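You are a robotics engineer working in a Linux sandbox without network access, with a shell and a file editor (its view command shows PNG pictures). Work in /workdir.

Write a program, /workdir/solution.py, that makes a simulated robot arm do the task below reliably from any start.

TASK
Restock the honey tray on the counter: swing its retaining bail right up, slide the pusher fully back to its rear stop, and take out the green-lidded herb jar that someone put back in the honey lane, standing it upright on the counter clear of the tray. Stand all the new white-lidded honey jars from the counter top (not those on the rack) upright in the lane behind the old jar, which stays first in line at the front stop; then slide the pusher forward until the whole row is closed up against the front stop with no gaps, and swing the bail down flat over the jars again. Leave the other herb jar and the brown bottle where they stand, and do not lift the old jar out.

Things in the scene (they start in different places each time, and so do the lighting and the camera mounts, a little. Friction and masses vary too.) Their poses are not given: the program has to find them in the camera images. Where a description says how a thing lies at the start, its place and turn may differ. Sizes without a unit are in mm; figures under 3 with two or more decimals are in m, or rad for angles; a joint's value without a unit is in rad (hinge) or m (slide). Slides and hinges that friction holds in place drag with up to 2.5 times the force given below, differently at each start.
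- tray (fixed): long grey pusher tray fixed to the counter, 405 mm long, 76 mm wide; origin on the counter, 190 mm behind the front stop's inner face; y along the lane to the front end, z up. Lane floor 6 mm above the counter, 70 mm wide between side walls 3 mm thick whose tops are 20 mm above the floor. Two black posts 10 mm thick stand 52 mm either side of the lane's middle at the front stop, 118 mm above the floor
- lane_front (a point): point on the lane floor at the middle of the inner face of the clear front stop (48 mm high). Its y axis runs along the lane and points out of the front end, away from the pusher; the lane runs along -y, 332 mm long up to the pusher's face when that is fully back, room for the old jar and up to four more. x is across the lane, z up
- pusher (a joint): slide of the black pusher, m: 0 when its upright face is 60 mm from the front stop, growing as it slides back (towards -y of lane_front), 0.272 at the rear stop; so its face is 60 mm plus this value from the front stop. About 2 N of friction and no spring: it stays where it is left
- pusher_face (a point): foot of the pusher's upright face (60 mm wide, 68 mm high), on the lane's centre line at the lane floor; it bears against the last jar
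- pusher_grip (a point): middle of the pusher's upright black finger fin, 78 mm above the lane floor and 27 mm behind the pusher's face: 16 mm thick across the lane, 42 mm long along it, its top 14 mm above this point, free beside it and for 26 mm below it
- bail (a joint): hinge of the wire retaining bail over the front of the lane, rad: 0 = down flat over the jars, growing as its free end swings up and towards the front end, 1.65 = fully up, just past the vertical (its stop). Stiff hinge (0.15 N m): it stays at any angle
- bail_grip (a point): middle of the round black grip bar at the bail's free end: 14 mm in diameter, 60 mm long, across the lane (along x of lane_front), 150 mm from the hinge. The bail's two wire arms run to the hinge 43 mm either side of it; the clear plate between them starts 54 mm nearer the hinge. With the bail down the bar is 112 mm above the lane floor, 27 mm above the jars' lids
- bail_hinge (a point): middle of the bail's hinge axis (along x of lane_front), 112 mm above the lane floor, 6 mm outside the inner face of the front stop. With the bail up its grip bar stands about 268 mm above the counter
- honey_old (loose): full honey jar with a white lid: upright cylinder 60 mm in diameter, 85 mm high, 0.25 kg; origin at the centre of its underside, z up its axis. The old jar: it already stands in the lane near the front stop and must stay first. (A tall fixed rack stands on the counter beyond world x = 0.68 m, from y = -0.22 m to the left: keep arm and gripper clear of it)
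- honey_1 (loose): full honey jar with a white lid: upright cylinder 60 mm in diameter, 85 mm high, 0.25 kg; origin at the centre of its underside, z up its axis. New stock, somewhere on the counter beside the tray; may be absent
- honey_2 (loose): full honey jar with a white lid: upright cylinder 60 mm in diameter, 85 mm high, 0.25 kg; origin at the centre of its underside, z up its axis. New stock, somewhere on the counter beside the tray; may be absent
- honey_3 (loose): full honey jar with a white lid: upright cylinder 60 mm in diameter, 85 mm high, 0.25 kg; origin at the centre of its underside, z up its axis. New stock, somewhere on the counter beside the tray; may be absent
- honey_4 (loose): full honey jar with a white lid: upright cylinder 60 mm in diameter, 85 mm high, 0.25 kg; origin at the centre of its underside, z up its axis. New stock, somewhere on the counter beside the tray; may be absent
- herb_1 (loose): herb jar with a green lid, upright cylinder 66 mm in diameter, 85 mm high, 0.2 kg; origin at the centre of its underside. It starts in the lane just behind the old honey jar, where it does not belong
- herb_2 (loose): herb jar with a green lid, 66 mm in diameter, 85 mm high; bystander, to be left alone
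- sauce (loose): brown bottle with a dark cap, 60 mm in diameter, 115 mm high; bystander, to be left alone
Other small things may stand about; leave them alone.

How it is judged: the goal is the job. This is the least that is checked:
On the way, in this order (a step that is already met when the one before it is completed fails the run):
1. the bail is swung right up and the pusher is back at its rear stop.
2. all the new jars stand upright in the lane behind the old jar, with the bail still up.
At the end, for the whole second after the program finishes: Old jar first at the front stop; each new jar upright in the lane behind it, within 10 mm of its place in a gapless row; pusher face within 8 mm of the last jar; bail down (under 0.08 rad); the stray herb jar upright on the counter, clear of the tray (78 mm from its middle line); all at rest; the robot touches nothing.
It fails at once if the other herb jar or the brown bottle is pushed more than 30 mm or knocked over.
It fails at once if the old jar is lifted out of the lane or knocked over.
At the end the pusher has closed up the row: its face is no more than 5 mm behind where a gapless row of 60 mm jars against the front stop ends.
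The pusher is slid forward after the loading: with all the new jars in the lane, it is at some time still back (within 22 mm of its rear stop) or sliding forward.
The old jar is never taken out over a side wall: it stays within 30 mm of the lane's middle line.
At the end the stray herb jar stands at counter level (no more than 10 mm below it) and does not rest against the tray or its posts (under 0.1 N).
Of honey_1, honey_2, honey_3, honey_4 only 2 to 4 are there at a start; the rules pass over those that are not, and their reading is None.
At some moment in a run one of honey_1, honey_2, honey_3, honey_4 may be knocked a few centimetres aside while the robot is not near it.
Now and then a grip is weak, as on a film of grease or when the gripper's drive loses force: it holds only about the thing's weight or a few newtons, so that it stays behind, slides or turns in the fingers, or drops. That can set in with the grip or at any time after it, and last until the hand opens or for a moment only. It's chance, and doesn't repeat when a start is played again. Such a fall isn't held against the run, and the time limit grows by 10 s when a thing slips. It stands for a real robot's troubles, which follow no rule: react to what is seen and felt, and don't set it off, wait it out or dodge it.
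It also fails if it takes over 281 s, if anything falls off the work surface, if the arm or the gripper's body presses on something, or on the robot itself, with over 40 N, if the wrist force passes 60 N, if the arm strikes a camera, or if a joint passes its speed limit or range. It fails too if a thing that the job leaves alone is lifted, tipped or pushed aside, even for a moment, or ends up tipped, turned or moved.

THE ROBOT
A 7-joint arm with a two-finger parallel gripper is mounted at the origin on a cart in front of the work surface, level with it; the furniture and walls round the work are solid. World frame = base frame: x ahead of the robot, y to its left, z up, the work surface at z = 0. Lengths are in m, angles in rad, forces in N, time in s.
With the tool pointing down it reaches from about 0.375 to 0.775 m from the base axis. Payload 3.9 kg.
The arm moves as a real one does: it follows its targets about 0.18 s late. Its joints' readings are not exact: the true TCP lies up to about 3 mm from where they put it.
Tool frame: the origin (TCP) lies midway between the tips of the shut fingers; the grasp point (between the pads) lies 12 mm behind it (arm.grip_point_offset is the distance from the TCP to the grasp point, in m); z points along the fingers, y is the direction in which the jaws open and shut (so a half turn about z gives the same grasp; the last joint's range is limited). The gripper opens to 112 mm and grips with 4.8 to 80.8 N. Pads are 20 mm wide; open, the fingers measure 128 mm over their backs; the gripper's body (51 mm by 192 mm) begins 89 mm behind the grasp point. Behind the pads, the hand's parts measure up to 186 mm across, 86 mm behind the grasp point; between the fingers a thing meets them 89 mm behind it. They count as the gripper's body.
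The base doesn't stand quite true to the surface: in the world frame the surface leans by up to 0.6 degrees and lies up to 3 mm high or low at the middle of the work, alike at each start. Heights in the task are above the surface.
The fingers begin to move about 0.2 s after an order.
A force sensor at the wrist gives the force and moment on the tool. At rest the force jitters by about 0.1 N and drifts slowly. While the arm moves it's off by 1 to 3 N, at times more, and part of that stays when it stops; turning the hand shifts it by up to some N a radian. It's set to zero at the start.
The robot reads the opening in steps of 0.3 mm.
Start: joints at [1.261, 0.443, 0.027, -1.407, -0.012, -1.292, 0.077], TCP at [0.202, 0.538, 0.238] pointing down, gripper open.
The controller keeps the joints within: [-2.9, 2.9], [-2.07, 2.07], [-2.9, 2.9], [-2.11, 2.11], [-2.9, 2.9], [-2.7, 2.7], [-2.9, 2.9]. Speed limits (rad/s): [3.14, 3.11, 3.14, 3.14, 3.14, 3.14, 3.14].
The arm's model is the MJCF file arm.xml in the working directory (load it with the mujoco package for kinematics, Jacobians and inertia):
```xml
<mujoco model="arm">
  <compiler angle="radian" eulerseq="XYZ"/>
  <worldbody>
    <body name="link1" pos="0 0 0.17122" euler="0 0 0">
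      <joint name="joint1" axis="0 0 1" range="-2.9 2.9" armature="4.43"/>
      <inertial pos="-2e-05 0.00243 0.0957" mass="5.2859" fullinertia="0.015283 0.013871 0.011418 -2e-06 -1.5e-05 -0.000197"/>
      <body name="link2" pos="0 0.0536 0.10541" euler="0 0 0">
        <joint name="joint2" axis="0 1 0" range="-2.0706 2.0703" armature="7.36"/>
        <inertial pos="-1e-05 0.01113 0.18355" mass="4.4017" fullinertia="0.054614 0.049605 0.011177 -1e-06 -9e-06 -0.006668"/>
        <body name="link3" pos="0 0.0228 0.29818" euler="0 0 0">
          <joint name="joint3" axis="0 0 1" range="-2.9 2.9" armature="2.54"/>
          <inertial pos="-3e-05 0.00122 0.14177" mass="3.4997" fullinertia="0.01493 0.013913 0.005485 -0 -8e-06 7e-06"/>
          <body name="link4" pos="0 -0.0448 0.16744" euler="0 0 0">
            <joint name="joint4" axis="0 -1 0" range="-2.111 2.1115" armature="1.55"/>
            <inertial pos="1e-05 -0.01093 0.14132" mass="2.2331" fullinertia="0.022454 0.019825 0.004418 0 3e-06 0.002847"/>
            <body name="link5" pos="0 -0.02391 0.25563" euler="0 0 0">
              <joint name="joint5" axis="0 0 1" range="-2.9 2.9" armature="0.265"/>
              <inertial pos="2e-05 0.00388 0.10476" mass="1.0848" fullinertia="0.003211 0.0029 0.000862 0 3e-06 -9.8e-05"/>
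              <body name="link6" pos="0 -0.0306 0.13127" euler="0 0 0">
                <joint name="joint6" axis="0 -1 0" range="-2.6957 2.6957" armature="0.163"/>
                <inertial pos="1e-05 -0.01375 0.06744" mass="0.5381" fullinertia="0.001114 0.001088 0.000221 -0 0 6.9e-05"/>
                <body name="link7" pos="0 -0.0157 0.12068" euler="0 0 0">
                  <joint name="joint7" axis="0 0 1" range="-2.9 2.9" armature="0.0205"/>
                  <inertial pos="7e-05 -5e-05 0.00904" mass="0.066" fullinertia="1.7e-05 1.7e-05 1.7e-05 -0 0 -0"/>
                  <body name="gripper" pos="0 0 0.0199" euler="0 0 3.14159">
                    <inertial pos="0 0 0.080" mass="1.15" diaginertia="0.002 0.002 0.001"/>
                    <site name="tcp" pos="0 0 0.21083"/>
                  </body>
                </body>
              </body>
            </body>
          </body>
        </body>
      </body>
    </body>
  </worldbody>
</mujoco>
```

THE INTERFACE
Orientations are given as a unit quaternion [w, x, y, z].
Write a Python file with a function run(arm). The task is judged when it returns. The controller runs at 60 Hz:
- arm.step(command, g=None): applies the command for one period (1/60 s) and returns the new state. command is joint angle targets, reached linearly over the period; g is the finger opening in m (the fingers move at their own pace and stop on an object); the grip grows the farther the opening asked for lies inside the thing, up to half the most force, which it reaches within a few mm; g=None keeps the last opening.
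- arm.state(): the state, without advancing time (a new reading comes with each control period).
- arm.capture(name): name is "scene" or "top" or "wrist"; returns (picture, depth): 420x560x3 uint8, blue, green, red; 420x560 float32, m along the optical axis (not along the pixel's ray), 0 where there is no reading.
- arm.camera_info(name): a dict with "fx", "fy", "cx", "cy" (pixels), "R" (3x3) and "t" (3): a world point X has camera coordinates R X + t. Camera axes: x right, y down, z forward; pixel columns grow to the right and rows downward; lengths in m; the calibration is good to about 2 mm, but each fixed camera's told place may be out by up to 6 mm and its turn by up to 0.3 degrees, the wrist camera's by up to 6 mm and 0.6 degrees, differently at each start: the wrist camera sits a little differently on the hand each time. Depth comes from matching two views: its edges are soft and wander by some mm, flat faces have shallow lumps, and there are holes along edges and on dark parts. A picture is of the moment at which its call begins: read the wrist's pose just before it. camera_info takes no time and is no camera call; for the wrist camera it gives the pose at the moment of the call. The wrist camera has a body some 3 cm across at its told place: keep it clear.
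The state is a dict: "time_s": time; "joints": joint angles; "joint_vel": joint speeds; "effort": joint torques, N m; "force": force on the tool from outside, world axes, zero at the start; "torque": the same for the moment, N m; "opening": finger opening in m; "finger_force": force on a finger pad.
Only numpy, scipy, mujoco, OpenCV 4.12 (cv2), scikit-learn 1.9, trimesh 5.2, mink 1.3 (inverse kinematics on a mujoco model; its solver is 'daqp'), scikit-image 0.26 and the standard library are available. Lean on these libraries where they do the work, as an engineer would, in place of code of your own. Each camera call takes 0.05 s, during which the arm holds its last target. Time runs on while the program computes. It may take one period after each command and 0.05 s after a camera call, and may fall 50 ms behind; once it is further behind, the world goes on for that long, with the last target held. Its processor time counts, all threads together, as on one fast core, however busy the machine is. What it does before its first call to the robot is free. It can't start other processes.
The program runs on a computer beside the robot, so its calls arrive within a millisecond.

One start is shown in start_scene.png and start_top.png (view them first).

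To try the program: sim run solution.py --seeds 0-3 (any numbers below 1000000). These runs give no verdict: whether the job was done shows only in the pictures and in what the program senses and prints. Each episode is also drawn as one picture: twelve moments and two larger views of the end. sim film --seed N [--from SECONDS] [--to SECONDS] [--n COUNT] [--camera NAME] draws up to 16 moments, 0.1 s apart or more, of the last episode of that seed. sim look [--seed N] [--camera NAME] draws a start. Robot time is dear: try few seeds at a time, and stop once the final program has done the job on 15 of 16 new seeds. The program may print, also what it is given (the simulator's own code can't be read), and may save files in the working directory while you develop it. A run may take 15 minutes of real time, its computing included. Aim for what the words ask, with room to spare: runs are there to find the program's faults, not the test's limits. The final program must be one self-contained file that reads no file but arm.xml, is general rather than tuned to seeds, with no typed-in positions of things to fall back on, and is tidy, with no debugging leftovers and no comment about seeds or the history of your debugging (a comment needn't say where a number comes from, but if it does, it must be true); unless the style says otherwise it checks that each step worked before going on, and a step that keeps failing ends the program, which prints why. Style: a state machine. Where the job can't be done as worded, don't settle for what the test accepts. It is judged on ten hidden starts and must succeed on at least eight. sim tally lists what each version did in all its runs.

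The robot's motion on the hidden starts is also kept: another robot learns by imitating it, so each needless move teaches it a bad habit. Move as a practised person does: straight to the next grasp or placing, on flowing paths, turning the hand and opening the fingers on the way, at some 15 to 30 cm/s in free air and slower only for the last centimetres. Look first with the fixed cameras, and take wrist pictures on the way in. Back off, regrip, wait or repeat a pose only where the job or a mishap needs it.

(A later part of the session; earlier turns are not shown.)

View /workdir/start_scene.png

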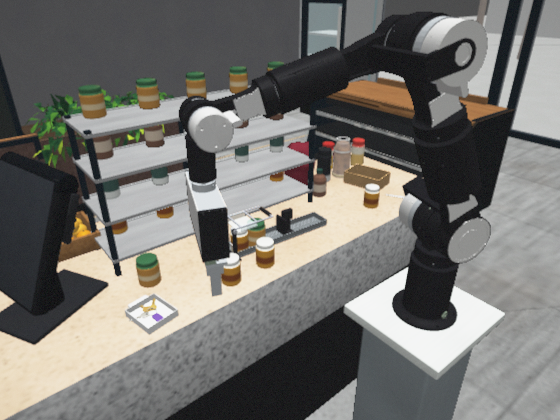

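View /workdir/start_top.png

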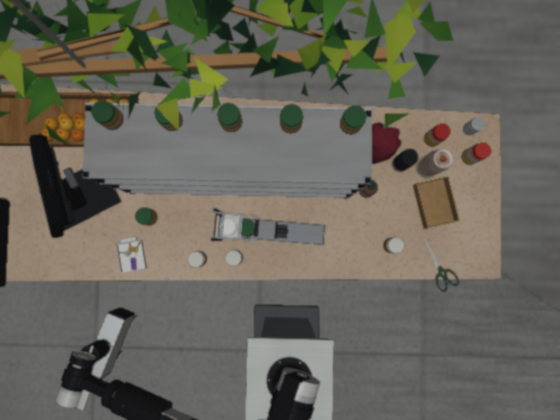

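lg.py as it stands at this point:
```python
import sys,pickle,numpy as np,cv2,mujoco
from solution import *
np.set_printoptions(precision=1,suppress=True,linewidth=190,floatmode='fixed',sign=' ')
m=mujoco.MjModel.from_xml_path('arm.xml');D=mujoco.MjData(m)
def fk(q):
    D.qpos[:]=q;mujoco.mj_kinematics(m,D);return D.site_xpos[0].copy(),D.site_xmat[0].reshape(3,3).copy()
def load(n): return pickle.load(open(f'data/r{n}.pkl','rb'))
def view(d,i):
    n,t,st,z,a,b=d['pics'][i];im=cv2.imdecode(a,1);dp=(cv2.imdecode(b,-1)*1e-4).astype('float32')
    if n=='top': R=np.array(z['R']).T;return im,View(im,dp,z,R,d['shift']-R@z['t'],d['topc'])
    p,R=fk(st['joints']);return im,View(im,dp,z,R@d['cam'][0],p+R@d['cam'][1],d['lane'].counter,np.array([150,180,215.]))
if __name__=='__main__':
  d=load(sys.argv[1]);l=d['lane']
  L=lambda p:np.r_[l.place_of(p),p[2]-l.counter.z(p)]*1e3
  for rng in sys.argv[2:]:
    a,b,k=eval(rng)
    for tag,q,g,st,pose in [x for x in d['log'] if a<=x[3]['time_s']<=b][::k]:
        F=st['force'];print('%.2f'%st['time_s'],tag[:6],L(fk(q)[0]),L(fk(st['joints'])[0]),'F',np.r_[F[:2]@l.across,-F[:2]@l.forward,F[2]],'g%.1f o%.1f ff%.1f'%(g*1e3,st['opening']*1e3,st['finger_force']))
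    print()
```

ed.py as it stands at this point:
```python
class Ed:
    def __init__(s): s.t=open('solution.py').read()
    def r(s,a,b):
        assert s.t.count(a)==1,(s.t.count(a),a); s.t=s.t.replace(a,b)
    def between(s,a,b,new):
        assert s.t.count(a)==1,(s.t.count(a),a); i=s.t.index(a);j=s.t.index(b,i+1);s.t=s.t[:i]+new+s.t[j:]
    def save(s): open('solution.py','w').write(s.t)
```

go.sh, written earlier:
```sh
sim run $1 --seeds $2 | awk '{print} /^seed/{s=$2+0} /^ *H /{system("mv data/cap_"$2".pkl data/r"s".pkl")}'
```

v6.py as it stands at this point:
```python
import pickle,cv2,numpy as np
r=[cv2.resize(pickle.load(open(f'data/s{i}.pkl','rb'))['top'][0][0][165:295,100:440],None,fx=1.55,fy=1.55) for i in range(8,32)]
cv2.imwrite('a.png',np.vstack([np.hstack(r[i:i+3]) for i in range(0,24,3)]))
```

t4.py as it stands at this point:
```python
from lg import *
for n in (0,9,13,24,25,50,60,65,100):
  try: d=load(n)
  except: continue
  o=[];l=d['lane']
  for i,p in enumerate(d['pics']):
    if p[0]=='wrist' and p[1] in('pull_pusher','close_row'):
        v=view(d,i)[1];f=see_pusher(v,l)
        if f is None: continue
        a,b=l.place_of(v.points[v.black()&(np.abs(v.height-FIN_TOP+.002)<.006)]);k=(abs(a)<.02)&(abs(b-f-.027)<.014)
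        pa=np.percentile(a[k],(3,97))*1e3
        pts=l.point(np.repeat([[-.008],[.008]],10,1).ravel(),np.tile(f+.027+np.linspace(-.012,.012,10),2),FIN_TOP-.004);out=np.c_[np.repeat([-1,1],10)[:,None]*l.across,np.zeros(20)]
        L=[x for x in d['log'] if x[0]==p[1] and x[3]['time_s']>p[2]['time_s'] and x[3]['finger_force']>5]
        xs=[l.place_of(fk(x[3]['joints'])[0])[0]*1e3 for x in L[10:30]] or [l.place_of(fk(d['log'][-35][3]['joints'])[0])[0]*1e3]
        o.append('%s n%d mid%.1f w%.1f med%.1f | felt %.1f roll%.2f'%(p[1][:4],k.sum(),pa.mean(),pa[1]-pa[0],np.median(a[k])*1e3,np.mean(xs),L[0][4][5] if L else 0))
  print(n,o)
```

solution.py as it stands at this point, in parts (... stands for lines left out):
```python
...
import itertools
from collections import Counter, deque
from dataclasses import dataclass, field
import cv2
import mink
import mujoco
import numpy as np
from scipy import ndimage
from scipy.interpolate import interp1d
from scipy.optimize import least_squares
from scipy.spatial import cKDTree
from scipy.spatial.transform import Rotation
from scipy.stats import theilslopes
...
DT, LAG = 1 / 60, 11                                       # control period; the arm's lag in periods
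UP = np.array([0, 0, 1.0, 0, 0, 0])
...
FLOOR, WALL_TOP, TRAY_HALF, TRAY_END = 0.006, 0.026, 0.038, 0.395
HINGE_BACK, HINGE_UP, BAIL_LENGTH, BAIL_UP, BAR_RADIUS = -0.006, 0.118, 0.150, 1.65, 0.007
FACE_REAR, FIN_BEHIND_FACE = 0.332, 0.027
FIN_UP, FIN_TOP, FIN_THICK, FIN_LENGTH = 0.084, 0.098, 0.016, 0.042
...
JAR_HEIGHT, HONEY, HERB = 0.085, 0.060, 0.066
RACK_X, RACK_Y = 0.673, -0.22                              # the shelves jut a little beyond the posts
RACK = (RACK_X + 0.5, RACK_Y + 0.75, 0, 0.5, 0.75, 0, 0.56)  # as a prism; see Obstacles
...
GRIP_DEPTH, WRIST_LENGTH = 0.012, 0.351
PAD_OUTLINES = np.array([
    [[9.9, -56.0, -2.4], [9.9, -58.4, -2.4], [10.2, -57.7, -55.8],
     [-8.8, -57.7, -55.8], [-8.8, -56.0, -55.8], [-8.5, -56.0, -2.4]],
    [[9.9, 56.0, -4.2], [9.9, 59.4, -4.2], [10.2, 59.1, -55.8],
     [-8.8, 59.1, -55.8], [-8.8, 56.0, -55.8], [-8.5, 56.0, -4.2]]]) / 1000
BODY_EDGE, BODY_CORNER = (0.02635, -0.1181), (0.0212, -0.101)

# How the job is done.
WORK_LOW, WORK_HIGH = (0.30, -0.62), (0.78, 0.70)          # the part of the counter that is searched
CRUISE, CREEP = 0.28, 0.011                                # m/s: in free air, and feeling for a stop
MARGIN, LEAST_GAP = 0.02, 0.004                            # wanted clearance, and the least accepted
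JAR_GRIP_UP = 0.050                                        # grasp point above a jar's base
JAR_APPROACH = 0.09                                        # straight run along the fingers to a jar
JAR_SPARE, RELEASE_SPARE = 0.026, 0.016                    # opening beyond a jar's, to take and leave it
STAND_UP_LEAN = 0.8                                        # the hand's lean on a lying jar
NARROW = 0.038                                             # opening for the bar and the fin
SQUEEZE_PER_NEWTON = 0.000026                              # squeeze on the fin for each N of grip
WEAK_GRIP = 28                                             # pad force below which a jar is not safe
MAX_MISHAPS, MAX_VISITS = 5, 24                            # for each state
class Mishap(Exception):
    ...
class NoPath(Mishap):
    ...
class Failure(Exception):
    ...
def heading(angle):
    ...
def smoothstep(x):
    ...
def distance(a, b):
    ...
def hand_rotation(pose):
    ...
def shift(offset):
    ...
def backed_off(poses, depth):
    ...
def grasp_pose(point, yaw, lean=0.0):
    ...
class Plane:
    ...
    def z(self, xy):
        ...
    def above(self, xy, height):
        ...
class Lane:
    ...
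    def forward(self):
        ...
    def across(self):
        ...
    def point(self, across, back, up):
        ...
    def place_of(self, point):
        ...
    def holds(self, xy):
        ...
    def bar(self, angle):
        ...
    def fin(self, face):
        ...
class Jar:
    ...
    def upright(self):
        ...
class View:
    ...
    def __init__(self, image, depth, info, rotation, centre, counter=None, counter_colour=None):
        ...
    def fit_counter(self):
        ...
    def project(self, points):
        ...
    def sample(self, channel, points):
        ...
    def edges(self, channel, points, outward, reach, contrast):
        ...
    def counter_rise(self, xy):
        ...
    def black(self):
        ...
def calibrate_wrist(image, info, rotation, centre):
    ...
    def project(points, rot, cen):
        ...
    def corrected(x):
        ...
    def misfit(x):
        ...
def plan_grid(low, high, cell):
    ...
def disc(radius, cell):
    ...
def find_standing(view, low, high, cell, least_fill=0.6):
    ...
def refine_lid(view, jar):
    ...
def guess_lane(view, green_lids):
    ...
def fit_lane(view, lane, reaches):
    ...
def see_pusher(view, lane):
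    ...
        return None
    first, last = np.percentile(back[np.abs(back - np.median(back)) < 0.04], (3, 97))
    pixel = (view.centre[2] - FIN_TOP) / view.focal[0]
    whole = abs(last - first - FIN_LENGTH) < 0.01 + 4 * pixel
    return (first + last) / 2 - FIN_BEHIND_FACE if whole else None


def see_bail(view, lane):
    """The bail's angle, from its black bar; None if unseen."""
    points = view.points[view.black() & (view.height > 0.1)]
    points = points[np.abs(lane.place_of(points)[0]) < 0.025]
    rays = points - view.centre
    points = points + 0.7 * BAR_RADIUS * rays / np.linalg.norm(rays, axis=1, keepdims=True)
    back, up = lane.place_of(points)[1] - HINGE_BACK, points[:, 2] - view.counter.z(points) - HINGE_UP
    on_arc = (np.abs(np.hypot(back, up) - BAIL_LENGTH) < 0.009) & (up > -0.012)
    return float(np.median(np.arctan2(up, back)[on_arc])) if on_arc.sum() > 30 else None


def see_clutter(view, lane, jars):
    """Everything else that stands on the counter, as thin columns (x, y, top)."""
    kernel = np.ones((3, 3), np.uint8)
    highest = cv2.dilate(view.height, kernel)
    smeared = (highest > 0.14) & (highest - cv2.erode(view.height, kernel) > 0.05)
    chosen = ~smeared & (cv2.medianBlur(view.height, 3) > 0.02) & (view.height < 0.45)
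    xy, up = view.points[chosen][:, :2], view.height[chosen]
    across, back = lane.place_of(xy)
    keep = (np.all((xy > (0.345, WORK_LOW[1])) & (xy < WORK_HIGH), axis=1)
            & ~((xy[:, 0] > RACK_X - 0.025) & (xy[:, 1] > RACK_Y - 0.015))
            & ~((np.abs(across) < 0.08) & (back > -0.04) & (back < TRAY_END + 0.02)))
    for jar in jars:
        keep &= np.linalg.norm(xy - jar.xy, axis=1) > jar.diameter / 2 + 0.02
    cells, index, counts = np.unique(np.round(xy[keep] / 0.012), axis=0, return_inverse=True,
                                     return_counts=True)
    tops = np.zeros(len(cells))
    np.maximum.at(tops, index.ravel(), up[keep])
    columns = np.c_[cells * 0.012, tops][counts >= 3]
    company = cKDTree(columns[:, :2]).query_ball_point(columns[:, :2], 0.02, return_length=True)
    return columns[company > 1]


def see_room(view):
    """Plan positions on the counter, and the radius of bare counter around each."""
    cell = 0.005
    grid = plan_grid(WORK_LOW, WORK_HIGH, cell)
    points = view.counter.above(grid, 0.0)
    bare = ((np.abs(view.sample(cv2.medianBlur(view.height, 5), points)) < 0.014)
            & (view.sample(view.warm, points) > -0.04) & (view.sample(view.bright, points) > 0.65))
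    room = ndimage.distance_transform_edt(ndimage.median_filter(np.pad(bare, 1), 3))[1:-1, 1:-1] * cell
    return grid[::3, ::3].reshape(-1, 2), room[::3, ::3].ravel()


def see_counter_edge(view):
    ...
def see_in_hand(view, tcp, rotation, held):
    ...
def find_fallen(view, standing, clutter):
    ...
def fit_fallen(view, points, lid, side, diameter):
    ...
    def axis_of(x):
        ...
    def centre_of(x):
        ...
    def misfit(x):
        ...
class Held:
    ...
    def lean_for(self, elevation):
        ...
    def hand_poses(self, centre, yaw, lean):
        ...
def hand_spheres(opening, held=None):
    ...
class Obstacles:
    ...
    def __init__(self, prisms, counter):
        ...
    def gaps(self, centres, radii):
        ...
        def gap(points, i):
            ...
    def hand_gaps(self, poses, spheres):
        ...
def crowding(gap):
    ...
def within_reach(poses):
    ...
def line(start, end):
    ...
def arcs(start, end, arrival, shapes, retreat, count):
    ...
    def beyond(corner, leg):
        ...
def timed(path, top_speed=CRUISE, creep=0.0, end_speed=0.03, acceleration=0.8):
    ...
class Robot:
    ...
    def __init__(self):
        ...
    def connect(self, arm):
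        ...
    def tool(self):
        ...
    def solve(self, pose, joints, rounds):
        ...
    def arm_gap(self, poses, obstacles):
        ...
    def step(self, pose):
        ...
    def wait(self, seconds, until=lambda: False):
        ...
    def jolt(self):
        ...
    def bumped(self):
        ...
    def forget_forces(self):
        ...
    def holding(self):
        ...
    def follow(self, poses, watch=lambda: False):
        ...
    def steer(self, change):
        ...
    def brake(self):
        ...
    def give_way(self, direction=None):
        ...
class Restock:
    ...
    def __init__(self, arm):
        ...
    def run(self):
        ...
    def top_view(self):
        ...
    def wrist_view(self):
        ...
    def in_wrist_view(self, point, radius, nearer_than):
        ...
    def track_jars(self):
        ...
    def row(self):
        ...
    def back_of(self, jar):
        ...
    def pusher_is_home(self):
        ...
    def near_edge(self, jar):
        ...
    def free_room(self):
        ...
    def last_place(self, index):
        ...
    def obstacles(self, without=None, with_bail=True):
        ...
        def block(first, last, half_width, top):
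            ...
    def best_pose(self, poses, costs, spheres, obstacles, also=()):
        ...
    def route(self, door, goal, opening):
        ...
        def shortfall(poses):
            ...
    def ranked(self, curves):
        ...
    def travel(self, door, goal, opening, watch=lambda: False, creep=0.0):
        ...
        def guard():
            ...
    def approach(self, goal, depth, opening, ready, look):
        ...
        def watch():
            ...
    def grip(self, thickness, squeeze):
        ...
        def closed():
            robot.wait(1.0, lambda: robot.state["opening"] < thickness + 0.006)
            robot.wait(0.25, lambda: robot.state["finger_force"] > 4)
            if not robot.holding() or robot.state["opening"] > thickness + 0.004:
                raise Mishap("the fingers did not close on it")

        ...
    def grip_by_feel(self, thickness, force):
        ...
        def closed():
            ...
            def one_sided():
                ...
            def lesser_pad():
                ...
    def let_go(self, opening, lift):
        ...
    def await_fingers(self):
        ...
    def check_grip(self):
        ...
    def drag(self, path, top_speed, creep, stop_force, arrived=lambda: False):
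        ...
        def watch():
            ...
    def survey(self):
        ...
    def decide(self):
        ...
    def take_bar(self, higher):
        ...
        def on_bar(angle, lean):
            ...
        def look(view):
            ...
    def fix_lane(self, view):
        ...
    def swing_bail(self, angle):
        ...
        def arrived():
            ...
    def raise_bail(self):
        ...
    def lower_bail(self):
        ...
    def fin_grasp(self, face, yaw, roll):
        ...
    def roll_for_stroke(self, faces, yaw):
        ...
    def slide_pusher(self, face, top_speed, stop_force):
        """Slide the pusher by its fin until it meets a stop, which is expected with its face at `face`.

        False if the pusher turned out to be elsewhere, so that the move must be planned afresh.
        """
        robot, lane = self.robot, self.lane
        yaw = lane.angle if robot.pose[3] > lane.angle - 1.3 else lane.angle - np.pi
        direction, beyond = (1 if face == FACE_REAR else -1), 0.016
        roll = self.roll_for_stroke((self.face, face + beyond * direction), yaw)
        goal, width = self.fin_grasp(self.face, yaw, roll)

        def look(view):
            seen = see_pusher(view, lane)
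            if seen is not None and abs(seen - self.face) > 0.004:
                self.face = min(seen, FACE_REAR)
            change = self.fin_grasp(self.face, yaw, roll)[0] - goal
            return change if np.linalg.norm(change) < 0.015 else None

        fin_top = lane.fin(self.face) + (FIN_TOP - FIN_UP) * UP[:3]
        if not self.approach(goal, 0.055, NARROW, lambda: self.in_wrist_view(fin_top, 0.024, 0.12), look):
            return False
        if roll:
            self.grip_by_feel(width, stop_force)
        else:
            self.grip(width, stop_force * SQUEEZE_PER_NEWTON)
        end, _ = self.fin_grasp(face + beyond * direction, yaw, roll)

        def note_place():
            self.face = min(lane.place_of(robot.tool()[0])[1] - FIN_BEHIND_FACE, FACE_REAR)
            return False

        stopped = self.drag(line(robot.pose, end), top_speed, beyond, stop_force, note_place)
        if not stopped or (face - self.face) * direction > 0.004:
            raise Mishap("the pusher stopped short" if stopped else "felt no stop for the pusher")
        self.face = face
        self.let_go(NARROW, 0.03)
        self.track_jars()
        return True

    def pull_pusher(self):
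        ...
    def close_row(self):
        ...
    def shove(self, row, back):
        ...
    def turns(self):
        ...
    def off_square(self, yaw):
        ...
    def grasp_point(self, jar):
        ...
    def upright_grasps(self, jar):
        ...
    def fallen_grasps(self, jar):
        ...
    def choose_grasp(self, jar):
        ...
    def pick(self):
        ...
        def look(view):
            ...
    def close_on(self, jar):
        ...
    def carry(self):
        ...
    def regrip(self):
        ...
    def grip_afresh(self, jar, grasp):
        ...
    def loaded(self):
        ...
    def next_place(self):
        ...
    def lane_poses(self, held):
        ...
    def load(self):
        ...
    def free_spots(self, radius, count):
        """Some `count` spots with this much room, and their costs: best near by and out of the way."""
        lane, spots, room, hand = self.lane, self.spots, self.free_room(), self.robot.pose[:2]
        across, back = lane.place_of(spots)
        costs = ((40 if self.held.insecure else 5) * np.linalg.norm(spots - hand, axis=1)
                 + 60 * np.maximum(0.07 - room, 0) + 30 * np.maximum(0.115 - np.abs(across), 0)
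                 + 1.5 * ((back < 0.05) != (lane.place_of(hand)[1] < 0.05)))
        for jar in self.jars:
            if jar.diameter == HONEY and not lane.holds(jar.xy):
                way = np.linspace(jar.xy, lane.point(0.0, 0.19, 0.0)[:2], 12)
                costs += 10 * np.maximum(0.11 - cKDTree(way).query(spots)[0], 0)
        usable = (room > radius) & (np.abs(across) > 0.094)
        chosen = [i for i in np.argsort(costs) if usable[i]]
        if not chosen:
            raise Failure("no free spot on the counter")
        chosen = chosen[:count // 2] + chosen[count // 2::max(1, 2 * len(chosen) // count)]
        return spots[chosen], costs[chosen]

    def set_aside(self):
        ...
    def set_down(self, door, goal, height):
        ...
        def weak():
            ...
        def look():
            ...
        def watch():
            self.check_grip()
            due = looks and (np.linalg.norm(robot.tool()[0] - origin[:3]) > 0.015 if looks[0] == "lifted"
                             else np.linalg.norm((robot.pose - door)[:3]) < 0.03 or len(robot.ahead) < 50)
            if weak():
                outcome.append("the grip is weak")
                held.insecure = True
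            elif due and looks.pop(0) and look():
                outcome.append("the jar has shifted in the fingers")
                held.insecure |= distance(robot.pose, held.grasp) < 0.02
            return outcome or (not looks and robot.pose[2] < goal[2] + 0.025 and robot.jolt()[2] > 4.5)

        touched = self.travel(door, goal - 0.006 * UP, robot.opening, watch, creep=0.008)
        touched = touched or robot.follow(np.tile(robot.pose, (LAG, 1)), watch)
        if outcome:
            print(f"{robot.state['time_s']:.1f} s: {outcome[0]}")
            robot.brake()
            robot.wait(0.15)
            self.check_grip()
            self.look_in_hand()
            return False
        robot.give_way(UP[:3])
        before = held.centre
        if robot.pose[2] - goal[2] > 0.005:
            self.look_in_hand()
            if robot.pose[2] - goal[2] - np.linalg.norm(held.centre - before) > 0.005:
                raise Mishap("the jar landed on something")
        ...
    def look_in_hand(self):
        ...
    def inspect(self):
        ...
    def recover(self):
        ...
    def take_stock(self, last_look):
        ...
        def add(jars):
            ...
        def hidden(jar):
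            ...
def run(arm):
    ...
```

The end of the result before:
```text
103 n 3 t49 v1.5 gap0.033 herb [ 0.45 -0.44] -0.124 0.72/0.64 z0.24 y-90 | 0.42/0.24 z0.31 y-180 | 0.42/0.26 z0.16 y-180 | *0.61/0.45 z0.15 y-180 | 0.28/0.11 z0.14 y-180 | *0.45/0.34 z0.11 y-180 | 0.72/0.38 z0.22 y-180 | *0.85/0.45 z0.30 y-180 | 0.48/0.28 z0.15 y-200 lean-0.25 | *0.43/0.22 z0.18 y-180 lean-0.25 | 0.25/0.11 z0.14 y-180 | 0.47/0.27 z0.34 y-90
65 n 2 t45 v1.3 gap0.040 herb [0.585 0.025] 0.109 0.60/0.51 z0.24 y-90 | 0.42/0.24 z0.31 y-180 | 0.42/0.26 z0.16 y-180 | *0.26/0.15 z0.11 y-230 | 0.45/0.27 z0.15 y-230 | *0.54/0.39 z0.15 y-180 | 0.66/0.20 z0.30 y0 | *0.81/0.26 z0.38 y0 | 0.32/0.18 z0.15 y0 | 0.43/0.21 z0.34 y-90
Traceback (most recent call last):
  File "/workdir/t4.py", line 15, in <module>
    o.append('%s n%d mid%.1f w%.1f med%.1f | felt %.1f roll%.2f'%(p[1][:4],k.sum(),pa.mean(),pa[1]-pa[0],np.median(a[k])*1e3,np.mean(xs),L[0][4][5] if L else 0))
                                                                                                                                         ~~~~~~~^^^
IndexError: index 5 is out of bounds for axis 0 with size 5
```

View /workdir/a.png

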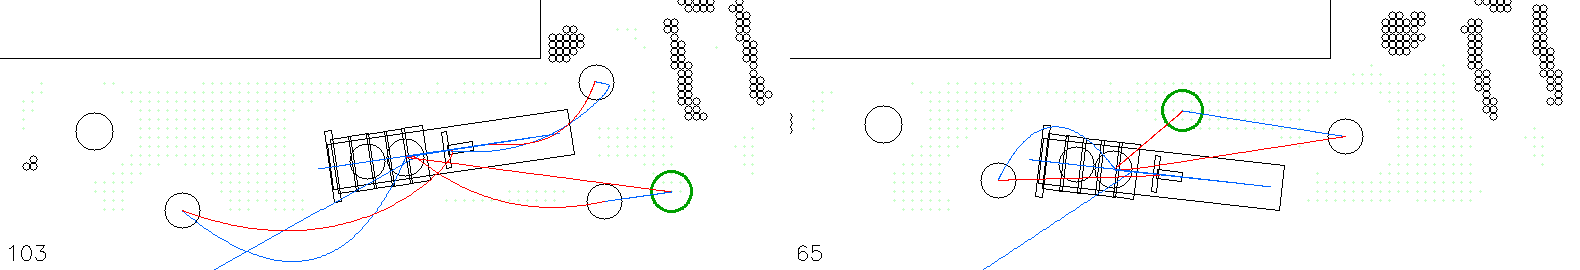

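```bash
cd /workdir && sed -i 's/L\[0\]\[4\]\[5\] if L else 0/L[0][4][-1] if L else 0/' t4.py; python t4.py; cat > t7.py <<'EOF'
from lg import *
import solution as S,matplotlib
EOF
cat > t7.py <<'EOF'
from lg import *
rows=[]
for i in (103,3,53,71):
    d=pickle.load(open(f'data/s{i}.pkl','rb'));(im,dp),z=d['top'];R=np.array(z['R']);v=View(im,dp,z,R.T,-R.T@z['t'])
    h=cv2.applyColorMap(np.clip(v.height*800,0,255).astype('uint8'),cv2.COLORMAP_JET);h[dp<=0]=0
    c=lambda a:cv2.resize(a[100:260,370:530],None,fx=2.5,fy=2.5,interpolation=cv2.INTER_NEAREST)
    pl=np.zeros((400,400,3),'uint8');P=v.points[(v.height>.02)&(v.height<.45)];H=v.height[(v.height>.02)&(v.height<.45)];o=np.argsort(H)
    for p,hh in zip(P[o],H[o]):
        cv2.circle(pl,(int((-.15-p[1])*700),int((1.05-p[0])*700)),1,cv2.applyColorMap(np.uint8([[min(255,hh*800)]]),cv2.COLORMAP_JET)[0,0].tolist(),-1)
    for x in (.673,.78): cv2.line(pl,(0,int((1.05-x)*700)),(400,int((1.05-x)*700)),(255,255,255))
    rows.append(np.vstack([c(im),c(h),pl]))
cv2.imwrite('b.png',np.hstack(rows))
EOF
python t7.py
```

View /workdir/b.png

```text
0 ['pull n491 mid0.2 w14.4 med0.4 | felt 0.6 roll0.00', 'clos n2678 mid-0.2 w15.0 med-0.4 | felt 1.0 roll0.00']
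9 ['pull n475 mid-1.9 w13.8 med-1.8 | felt -1.3 roll0.00', 'clos n1144 mid-1.9 w14.6 med-1.6 | felt -1.4 roll0.00']
13 ['pull n466 mid-1.3 w13.3 med-1.4 | felt -0.5 roll0.00', 'clos n2788 mid-1.5 w14.3 med-1.5 | felt -0.6 roll0.00']
24 ['pull n476 mid-0.8 w14.0 med-0.6 | felt -0.5 roll0.00', 'clos n640 mid0.5 w13.7 med1.0 | felt -0.4 roll0.00']
25 ['pull n376 mid-0.4 w13.3 med0.4 | felt -0.9 roll0.00']
50 ['pull n521 mid-1.0 w14.3 med-2.8 | felt 2.5 roll0.36', 'clos n1123 mid-1.7 w15.3 med-2.6 | felt 3.0 roll0.36']
60 ['pull n531 mid-3.0 w13.7 med-3.7 | felt 2.1 roll0.44', 'clos n1252 mid-2.1 w14.4 med-2.4 | felt 1.9 roll0.36']
65 ['pull n400 mid-2.1 w13.5 med-1.4 | felt -1.4 roll0.00', 'pull n431 mid-1.6 w15.4 med-1.2 | felt -1.1 roll0.00', 'clos n669 mid0.3 w14.7 med0.1 | felt -1.0 roll0.00']
100 ['pull n453 mid-2.9 w13.4 med-3.1 | felt -0.9 roll0.00']
```

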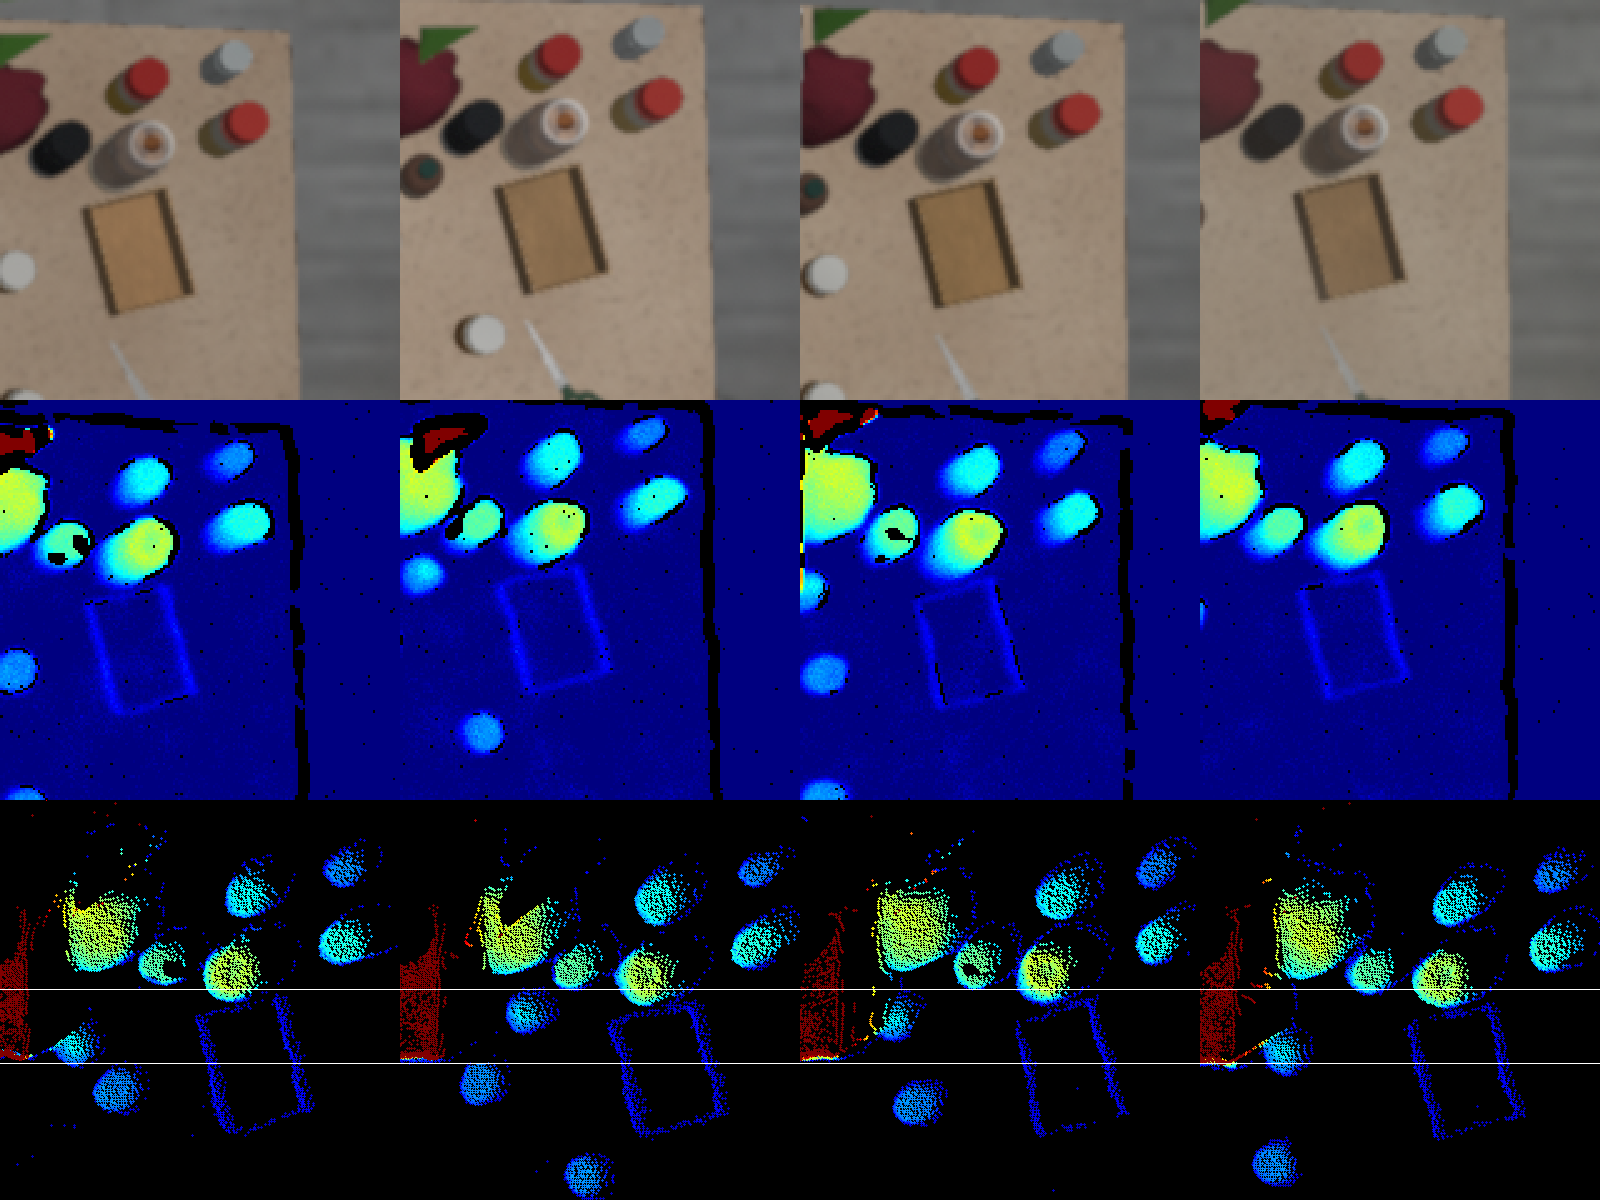

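```bash
cd /workdir && cat > e.py <<'EOF'
from ed import Ed
e=Ed()
e.r('''CRUISE, CREEP''','''CLUTTER_LOW, CLUTTER_HIGH = (0.345, -0.72), (0.90, 0.70)   # the part that the arm might touch
CRUISE, CREEP''')
e.r("(xy > (0.345, WORK_LOW[1])) & (xy < WORK_HIGH)","(xy > CLUTTER_LOW) & (xy < CLUTTER_HIGH)")
e.r("    grid = plan_grid(WORK_LOW, WORK_HIGH, cell)\n    points = view.counter.above(grid, 0.0)","    grid = plan_grid(WORK_LOW, (RACK_X + 0.02, WORK_HIGH[1]), cell)\n    points = view.counter.above(grid, 0.0)")
e.r('''def see_bail(''','''def see_fin_aside(view, lane, face):
    """How far from the lane's middle line the fin appears in a near picture; 0 if it is unclear."""
    across, back = lane.place_of(view.points[view.black() & (np.abs(view.height - FIN_TOP + 0.002) < 0.006)])
    across = across[(np.abs(across) < 0.02) & (np.abs(back - face - FIN_BEHIND_FACE) < 0.014)]
    if len(across) < 100:
        return 0.0
    left, right = np.percentile(across, (3, 97))
    return (left + right) / 2 if abs(right - left - FIN_THICK) < 0.004 else 0.0


def see_bail(''')
e.r('''            change = self.fin_grasp(self.face, yaw, roll)[0] - goal
''','''            change = self.fin_grasp(self.face, yaw, roll)[0] - goal
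            change[:2] += see_fin_aside(view, lane, self.face) * lane.across
''')
e.r('''        end, _ = self.fin_grasp(face + beyond * direction, yaw, roll)
''','''        end = robot.pose + shift(lane.fin(face + beyond * direction) - lane.fin(self.face))
''')
e.r('''            robot.wait(0.25, lambda: robot.state["finger_force"] > 4)
''','''            robot.wait(0.3, lambda: robot.state["finger_force"] > 4
                       and robot.state["opening"] < thickness + 0.0015)
''')
e.r('''        costs = ((40 if self.held.insecure else 5) * np.linalg.norm(spots - hand, axis=1)
                 + 60 * np.maximum(0.07 - room, 0) + 30 * np.maximum(0.115 - np.abs(across), 0)
''','''        inland = spots[:, 0] - np.polyval(self.counter_edge, spots[:, 1])
        costs = ((40 if self.held.insecure else 10) * np.linalg.norm(spots - hand, axis=1)
                 + 30 * np.maximum(0.06 - room, 0) + 60 * np.maximum(0.07 - inland, 0)
                 + 30 * np.maximum(0.115 - np.abs(across), 0)
''')
e.r('''                raise Mishap("the jar landed on something")''','''                self.room[np.linalg.norm(self.spots - goal[:2], axis=1) < 0.06] = 0
                raise Mishap("the jar landed on something")''')
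e.save()
EOF
python e.py
(timeout 1500 python t2.py "[103]+list(range(0,26))" > o0.txt &  timeout 1500 python t2.py "range(26,53)" > o1.txt & timeout 1500 python t2.py "range(53,80)" >o2.txt; wait); cat o?.txt | awk -F'|' '{print $1 "|" $4}' | sed 's/ [0-9.]*\/[0-9.]* z0.24 y-90[^|]*//' ; grep -c FAIL o?.txt; grep -o "T[0-9.]*" o?.txt | sort -t T -k2 -n | tail -5
```

```text
103 n 3 t49 v1.5 gap0.033 herb [ 0.465 -0.44 ] -0.109| *0.61/0.45 z0.15 y-180 
0 n 4 t54 v1.1 gap0.039 herb [0.435 0.1  ] -0.115| *0.24/0.12 z0.10 y-180 
1 n 4 t53 v1.3 gap0.040 herb [0.57  0.085] 0.110| *0.22/0.12 z0.10 y-140 
2 n 4 t55 v1.5 gap0.032 herb [0.435 0.16 ] -0.104| *0.24/0.12 z0.10 y-190 
3 n 4 t56 v0.8 gap0.040 herb [ 0.555 -0.005] 0.116| *0.22/0.12 z0.10 y-180 
4 n 3 t50 v1.6 gap0.040 herb [ 0.6   -0.125] 0.109| *0.26/0.15 z0.11 y-240 
5 n 3 t49 v0.9 gap0.040 herb [ 0.585 -0.065] 0.098| *0.30/0.20 z0.11 y-240 
6 n 3 t53 v1.6 gap0.039 herb [0.435 0.175] -0.103| *0.23/0.11 z0.10 y-180 
7 n 4 t54 v0.9 gap0.037 herb [0.435 0.1  ] -0.113| *0.23/0.11 z0.10 y-180 
8 n 4 t57 v1.4 gap0.040 herb [0.585 0.085] 0.115| *0.24/0.12 z0.10 y-130 
9 n 3 t51 v2.4 gap0.019 herb [ 0.45 -0.14] -0.098| *0.30/0.19 z0.11 y-180 
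10 n 4 t56 v1.0 gap0.034 herb [0.435 0.13 ] -0.101| *0.23/0.11 z0.10 y-180 
11 n 3 t48 v0.9 gap0.022 herb [0.45 0.01] -0.115| *0.24/0.12 z0.10 y-170 
12 n 2 t43 v1.9 gap0.028 herb [0.45 0.13] -0.112| *0.24/0.12 z0.10 y-180 
13 n 4 t56 v1.0 gap0.012 herb [ 0.45  -0.005] -0.118| *0.23/0.13 z0.10 y-200 lean-0.25 
14 n 4 t59 v1.4 gap0.040 herb [ 0.585 -0.035] 0.111| *0.24/0.12 z0.10 y-250 
15 n 4 t54 v1.0 gap0.036 herb [0.435 0.175] -0.110| *0.23/0.11 z0.10 y-180 
16 n 4 t56 v1.4 gap0.040 herb [0.585 0.04 ] 0.114| *0.21/0.11 z0.10 y-120 
17 n 4 t56 v1.1 gap0.032 herb [0.435 0.055] -0.109| *0.23/0.11 z0.10 y-180 
18 n 4 t55 v1.0 gap0.040 herb [0.57 0.01] 0.109| *0.21/0.12 z0.10 y-220 
19 n 2 t43 v1.3 gap0.037 herb [0.435 0.115] -0.113| *0.24/0.12 z0.10 y-180 
20 n 3 t48 v1.6 gap0.040 herb [ 0.615 -0.185] 0.106| *0.33/0.21 z0.11 y-250 
21 n 3 t49 v1.0 gap0.040 herb [ 0.57  -0.125] 0.103| *0.31/0.21 z0.11 y-220 
22 n 4 t58 v2.4 gap0.040 herb [0.57 0.04] 0.111| *0.21/0.11 z0.10 y-130 
23 n 4 t54 v1.3 gap0.035 herb [0.45 0.19] -0.110| *0.23/0.11 z0.10 y-180 
24 n 2 t43 v1.3 gap0.040 herb [0.57  0.055] 0.109| *0.23/0.11 z0.10 y-230 
25 n 2 t43 v0.9 gap0.040 herb [ 0.555 -0.11 ] 0.108| *0.23/0.11 z0.10 y-180 
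26 n 2 t42 v0.9 gap0.015 herb [0.45  0.025] -0.112| *0.22/0.12 z0.10 y-180 
27 n 4 t56 v1.2 gap0.040 herb [0.57 0.04] 0.115| *0.24/0.12 z0.10 y-230 
28 n 4 t57 v1.0 gap0.040 herb [ 0.585 -0.125] 0.131| *0.40/0.30 z0.11 y-230 
29 n 2 t44 v1.3 gap0.040 herb [ 0.6   -0.155] 0.117| *0.28/0.16 z0.13 y-240 
30 n 4 t56 v1.0 gap0.037 herb [ 0.435 -0.035] -0.098| *0.19/0.10 z0.10 y-180 
31 n 2 t45 v1.4 gap0.040 herb [ 0.585 -0.065] 0.121| *0.24/0.12 z0.10 y-240 
32 n 2 t42 v0.9 gap0.040 herb [0.555 0.085] 0.107| *0.23/0.11 z0.10 y-180 
33 n 2 t44 v0.9 gap0.033 herb [ 0.45 -0.02] -0.102| *0.22/0.10 z0.10 y-180 
34 n 4 t57 v1.1 gap0.036 herb [ 0.435 -0.05 ] -0.096| *0.26/0.16 z0.11 y-180 
35 n 3 t49 v0.9 gap0.018 herb [ 0.435 -0.08 ] -0.100| *0.27/0.17 z0.11 y-180 
36 n 4 t57 v1.2 gap0.040 herb [ 0.585 -0.035] 0.111| *0.22/0.12 z0.10 y-240 
37 n 3 t50 v1.3 gap0.040 herb [0.57 0.13] 0.102| *0.23/0.11 z0.10 y-130 
38 n 4 t58 v1.4 gap0.040 herb [0.57 0.01] 0.108| *0.23/0.11 z0.10 y-130 
39 n 2 t44 v0.9 gap0.040 herb [0.555 0.04 ] 0.106| *0.21/0.11 z0.10 y-180 
40 n 2 t44 v1.2 gap0.027 herb [0.45 0.13] -0.110| *0.24/0.12 z0.10 y-180 
41 n 2 t45 v1.5 gap0.019 herb [ 0.45 -0.11] -0.098| *0.33/0.22 z0.11 y-180 
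42 n 3 t50 v0.8 gap0.040 herb [0.585 0.325] 0.101| *0.81/0.29 z0.35 y-130 T0.12 
43 n 4 t58 v2.0 gap0.016 herb [ 0.435 -0.02 ] -0.103| *0.25/0.15 z0.11 y-180 
44 n 2 t42 v1.2 gap0.040 herb [0.57  0.115] 0.114| *0.24/0.12 z0.10 y-140 
45 n 2 t44 v1.0 gap0.012 herb [0.45  0.025] -0.102| *0.23/0.13 z0.10 y-180 
46 n 2 t43 v0.9 gap0.040 herb [ 0.435 -0.14 ] -0.097| *0.26/0.16 z0.11 y-180 
47 n 4 t56 v1.5 gap0.036 herb [ 0.615 -0.185] 0.120| *0.33/0.21 z0.11 y-240 
48 n 2 t43 v1.6 gap0.040 herb [0.555 0.04 ] 0.111| *0.23/0.11 z0.10 y-180 
49 n 4 t56 v1.2 gap0.039 herb [ 0.435 -0.11 ] -0.097| *0.27/0.16 z0.11 y-180 
50 n 2 t42 v1.1 gap0.010 herb [ 0.45 -0.05] -0.111| *0.21/0.12 z0.10 y-180 
51 n 2 t41 v0.9 gap0.027 herb [0.45  0.115] -0.107| *0.23/0.11 z0.10 y-180 
52 n 2 t44 v1.0 gap0.038 herb [ 0.585 -0.11 ] 0.105| *0.32/0.21 z0.11 y-230 
53 n 4 t58 v1.8 gap0.040 herb [0.57 0.16] 0.116| *0.24/0.12 z0.10 y-140 
54 n 3 t49 v1.7 gap0.040 herb [ 0.615 -0.215] 0.115| *0.35/0.23 z0.11 y-240 
55 n 3 t50 v1.5 gap0.022 herb [0.45  0.175] -0.115| *0.24/0.12 z0.10 y-210 
56 n 3 t50 v0.9 gap0.040 herb [0.585 0.175] 0.107| *0.52/0.15 z0.25 y-130 
57 n 4 t59 v1.5 gap0.040 herb [ 0.615 -0.17 ] 0.118| *0.33/0.21 z0.11 y-250 
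58 n 2 t44 v1.1 gap0.018 herb [ 0.45 -0.02] -0.118| *0.24/0.12 z0.10 y-210 
59 n 2 t46 v1.3 gap0.040 herb [0.435 0.295] -0.098| *0.61/0.21 z0.26 y-180 
60 n 3 t51 v1.9 gap0.013 herb [0.45 0.01] -0.115| *0.24/0.14 z0.10 y-180 
61 n 2 t43 v1.0 gap0.040 herb [0.555 0.19 ] 0.109| *0.23/0.11 z0.10 y-180 
62 n 3 t51 v1.4 gap0.033 herb [0.45  0.115] -0.106| *0.23/0.11 z0.10 y-180 
63 n 4 t56 v1.4 gap0.040 herb [0.42  0.145] -0.097| *0.22/0.10 z0.10 y-180 
64 n 3 t51 v1.1 gap0.011 herb [ 0.45  -0.035] -0.120| *0.24/0.12 z0.10 y-210 
65 n 2 t45 v1.3 gap0.040 herb [0.585 0.01 ] 0.111| *0.27/0.16 z0.11 y-230 
66 n 2 t43 v1.0 gap0.031 herb [ 0.435 -0.08 ] -0.103| *0.22/0.10 z0.10 y-180 
67 n 2 t44 v0.9 gap0.040 herb [ 0.555 -0.05 ] 0.106| *0.23/0.11 z0.10 y-180 
68 n 3 t48 v1.4 gap0.040 herb [0.585 0.01 ] 0.103| *0.22/0.10 z0.10 y-240 
69 n 4 t56 v2.2 gap0.040 herb [ 0.645 -0.395] 0.095| *0.70/0.48 z0.18 y-180 
70 n 4 t57 v1.0 gap0.015 herb [ 0.435 -0.035] -0.102| *0.22/0.12 z0.10 y-180 
71 n 2 t47 v1.4 gap0.040 herb [0.6   0.205] 0.105| *0.65/0.11 z0.34 y70 
72 n 4 t56 v1.5 gap0.040 herb [ 0.6  -0.11] 0.115| *0.30/0.19 z0.11 y-240 
73 n 3 t51 v0.8 gap0.009 herb [ 0.45 -0.14] -0.100| *0.29/0.19 z0.11 y-180 
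74 n 4 t58 v1.2 gap0.040 herb [ 0.6  -0.08] 0.110| *0.25/0.15 z0.11 y-250 
75 n 4 t56 v1.3 gap0.040 herb [ 0.57  -0.005] 0.120| *0.23/0.13 z0.10 y-130 
76 n 2 t43 v1.6 gap0.040 herb [ 0.435 -0.26 ] -0.096| *0.45/0.33 z0.11 y-180 
77 n 3 t50 v0.9 gap0.040 herb [0.42  0.175] -0.101| *0.22/0.10 z0.10 y-180 
78 n 3 t52 v1.1 gap0.017 herb [ 0.45 -0.02] -0.111| *0.23/0.11 z0.10 y-180 
79 n 4 t56 v1.2 gap0.037 herb [ 0.6   -0.155] 0.103| *0.28/0.15 z0.13 y-240 
o0.txt:0
o1.txt:0
o2.txt:0
o0.txt:T0.23
o2.txt:T0.25
o1.txt:T0.26
o0.txt:T0.27
o0.txt:T0.46
```

```bash
cd /workdir && cat > t7.py <<'EOF'
from lg import *
rows=[]
for i in (103,69,76,71,65):
    d=pickle.load(open(f'data/s{i}.pkl','rb'));(im,dp),z=d['top'];R=np.array(z['R']);v=View(im,dp,z,R.T,-R.T@z['t'])
    grid=plan_grid(WORK_LOW,(RACK_X+.02,WORK_HIGH[1]),.005);P=v.counter.above(grid,0.)
    col=np.nan_to_num(np.dstack([v.sample(im[...,k].astype('float32'),P) for k in range(3)])).astype('uint8')
    bare=((np.abs(v.sample(cv2.medianBlur(v.height,5),P))<.014)&(v.sample(v.warm,P)>-.04)&(v.sample(v.bright,P)>.65))
    m=ndimage.median_filter(bare,3)
    b2=np.abs(v.sample(v.warm,P))<.025
    o=np.hstack([col[::-1,::-1],np.dstack([b2*255,bare*255,m*255]).astype('uint8')[::-1,::-1]])
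    rows.append(cv2.resize(o,None,fx=3,fy=3,interpolation=cv2.INTER_NEAREST))
cv2.imwrite('b.png',np.vstack(rows))
EOF
python t7.py
```

View /workdir/b.png

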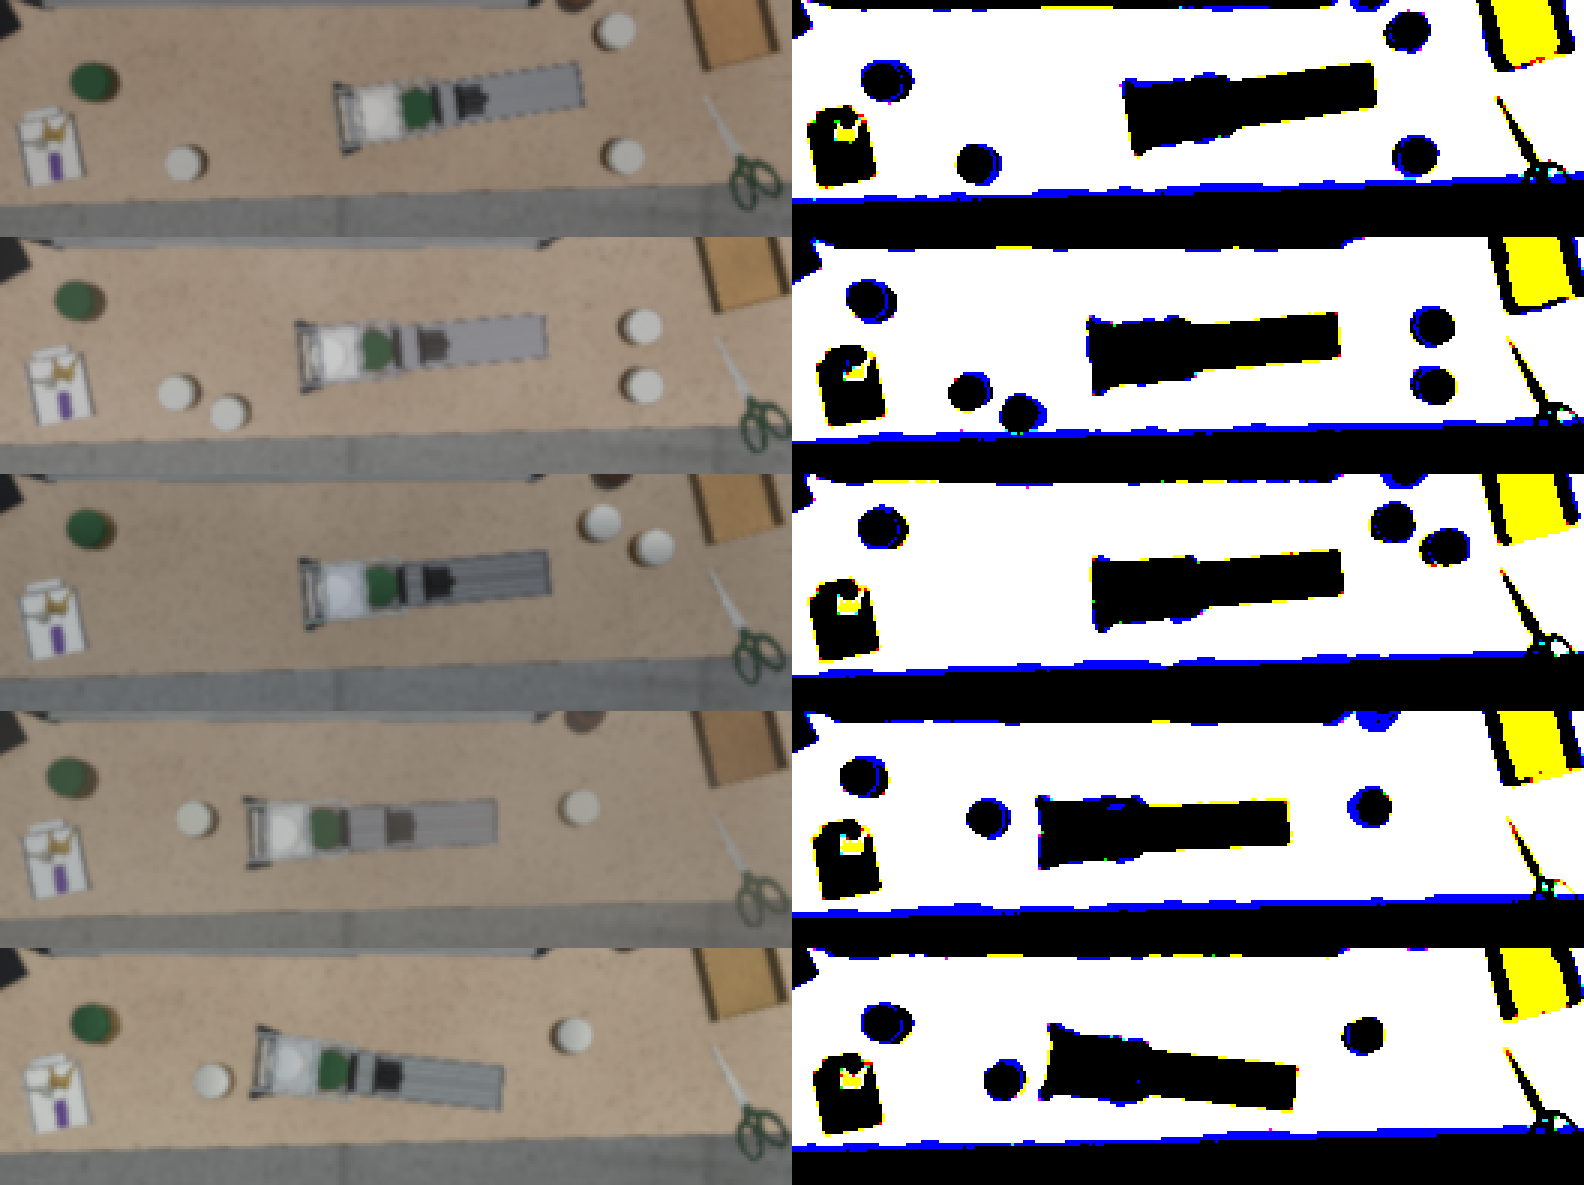

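```bash
cd /workdir && cat > e.py <<'EOF'
from ed import Ed
e=Ed()
e.r("& (view.sample(view.warm, points) > -0.04) & (view.sample","& (np.abs(view.sample(view.warm, points)) < 0.03) & (view.sample")
e.save()
EOF
python e.py; sh go.sh dev.py 100,103
```

```text
seed 100: ran (61.09 s, 0.61 s of it while the program computed)
  peaks (forces smoothed over 0.04 s; joint_speed as a share of its limit): {'wrist_N': 30.93, 'joint_speed': 0.54}
  printed:
    done: bail at 0.005 rad, pusher face at 0.2985 m, 4 new jars
    raise_bail 0.0-6.8 F31 corr[ 6.7 10.8  0.5] stop1 x2.6 b-17.9 z255.5 | pull_pusher 6.8-12.7 F18 corr[-3.   0.6  0. ] stop1 x-1.4 b358.3 z74.4 | pick 12.7-15.2 F15 corr[-2.7  2.6 -0.8] | set_aside 15.2-17.9 F21 ff40.4 dz-0.2 | pick 17.9-21.2 F19 corr[ 0.  -3.4 -0.1] | load 21.2-24.9 F13 ff40.4 dz-0.9 | pick 24.9-28.0 F10 corr[-1.3 -5.1  0.6] | load 28.0-31.5 F13 ff40.4 dz-0.5 | pick 31.5-35.0 F12 corr[-7.6 -1.2 -1.9] | load 35.0-39.3 F6 ff40.4 dz0.2 | pick 39.3-43.3 F3 corr[-6.3  1.5 -2.7] | load 43.3-48.1 F5 ff39.5 dz0.4 | close_row 48.1-52.4 F33 corr[-1.9  0.4  0. ] stop1 x-1.7 b326.5 z75.5 | lower_bail 52.4-58.4 F15 corr[0. 0. 0.] stop1 x3.8 b143.6 z112.3 | inspect 58.4-59.5 F15
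    H 1ab01f
seed 103: ran (52.1 s, 0.5 s of it while the program computed)
  peaks (forces smoothed over 0.04 s; joint_speed as a share of its limit): {'wrist_N': 26.19, 'joint_speed': 0.61}
  printed:
    done: bail at 0.011 rad, pusher face at 0.2387 m, 3 new jars
    raise_bail 0.0-6.6 F27 corr[ -0.3 -12.4  -0.7] stop1 x-0.2 b-17.5 z255.1 | pull_pusher 6.6-12.5 F18 corr[0.2 0.  0. ] stop1 x-0.0 b358.6 z74.6 | pick 12.5-15.1 F15 corr[ 0.8 -3.   0. ] | set_aside 15.1-17.9 F20 ff40.4 dz1.3 | pick 17.9-20.2 F20 corr[-1.4 -3.4  1.8] | load 20.2-23.8 F14 ff40.4 dz0.1 | pick 23.8-27.4 F14 corr[-2.2  2.  -1.7] | load 27.4-32.0 F13 ff40.4 dz0.7 | pick 32.0-35.1 F11 corr[-2.4 -5.2  1.6] | load 35.1-38.3 F13 ff40.4 dz0.8 | close_row 38.3-43.1 F26 corr[-0.6 -0.1  0. ] stop1 x0.1 b266.3 z75.0 | lower_bail 43.1-49.4 F15 corr[0. 0. 0.] stop1 x-0.5 b144.3 z104.6 | inspect 49.4-50.5 F13
    H 2c1f13
seed 100 drawn, picture: /workdir/pics/film_112_100.png
seed 103 drawn, picture: /workdir/pics/film_112_103.png
2 run
```

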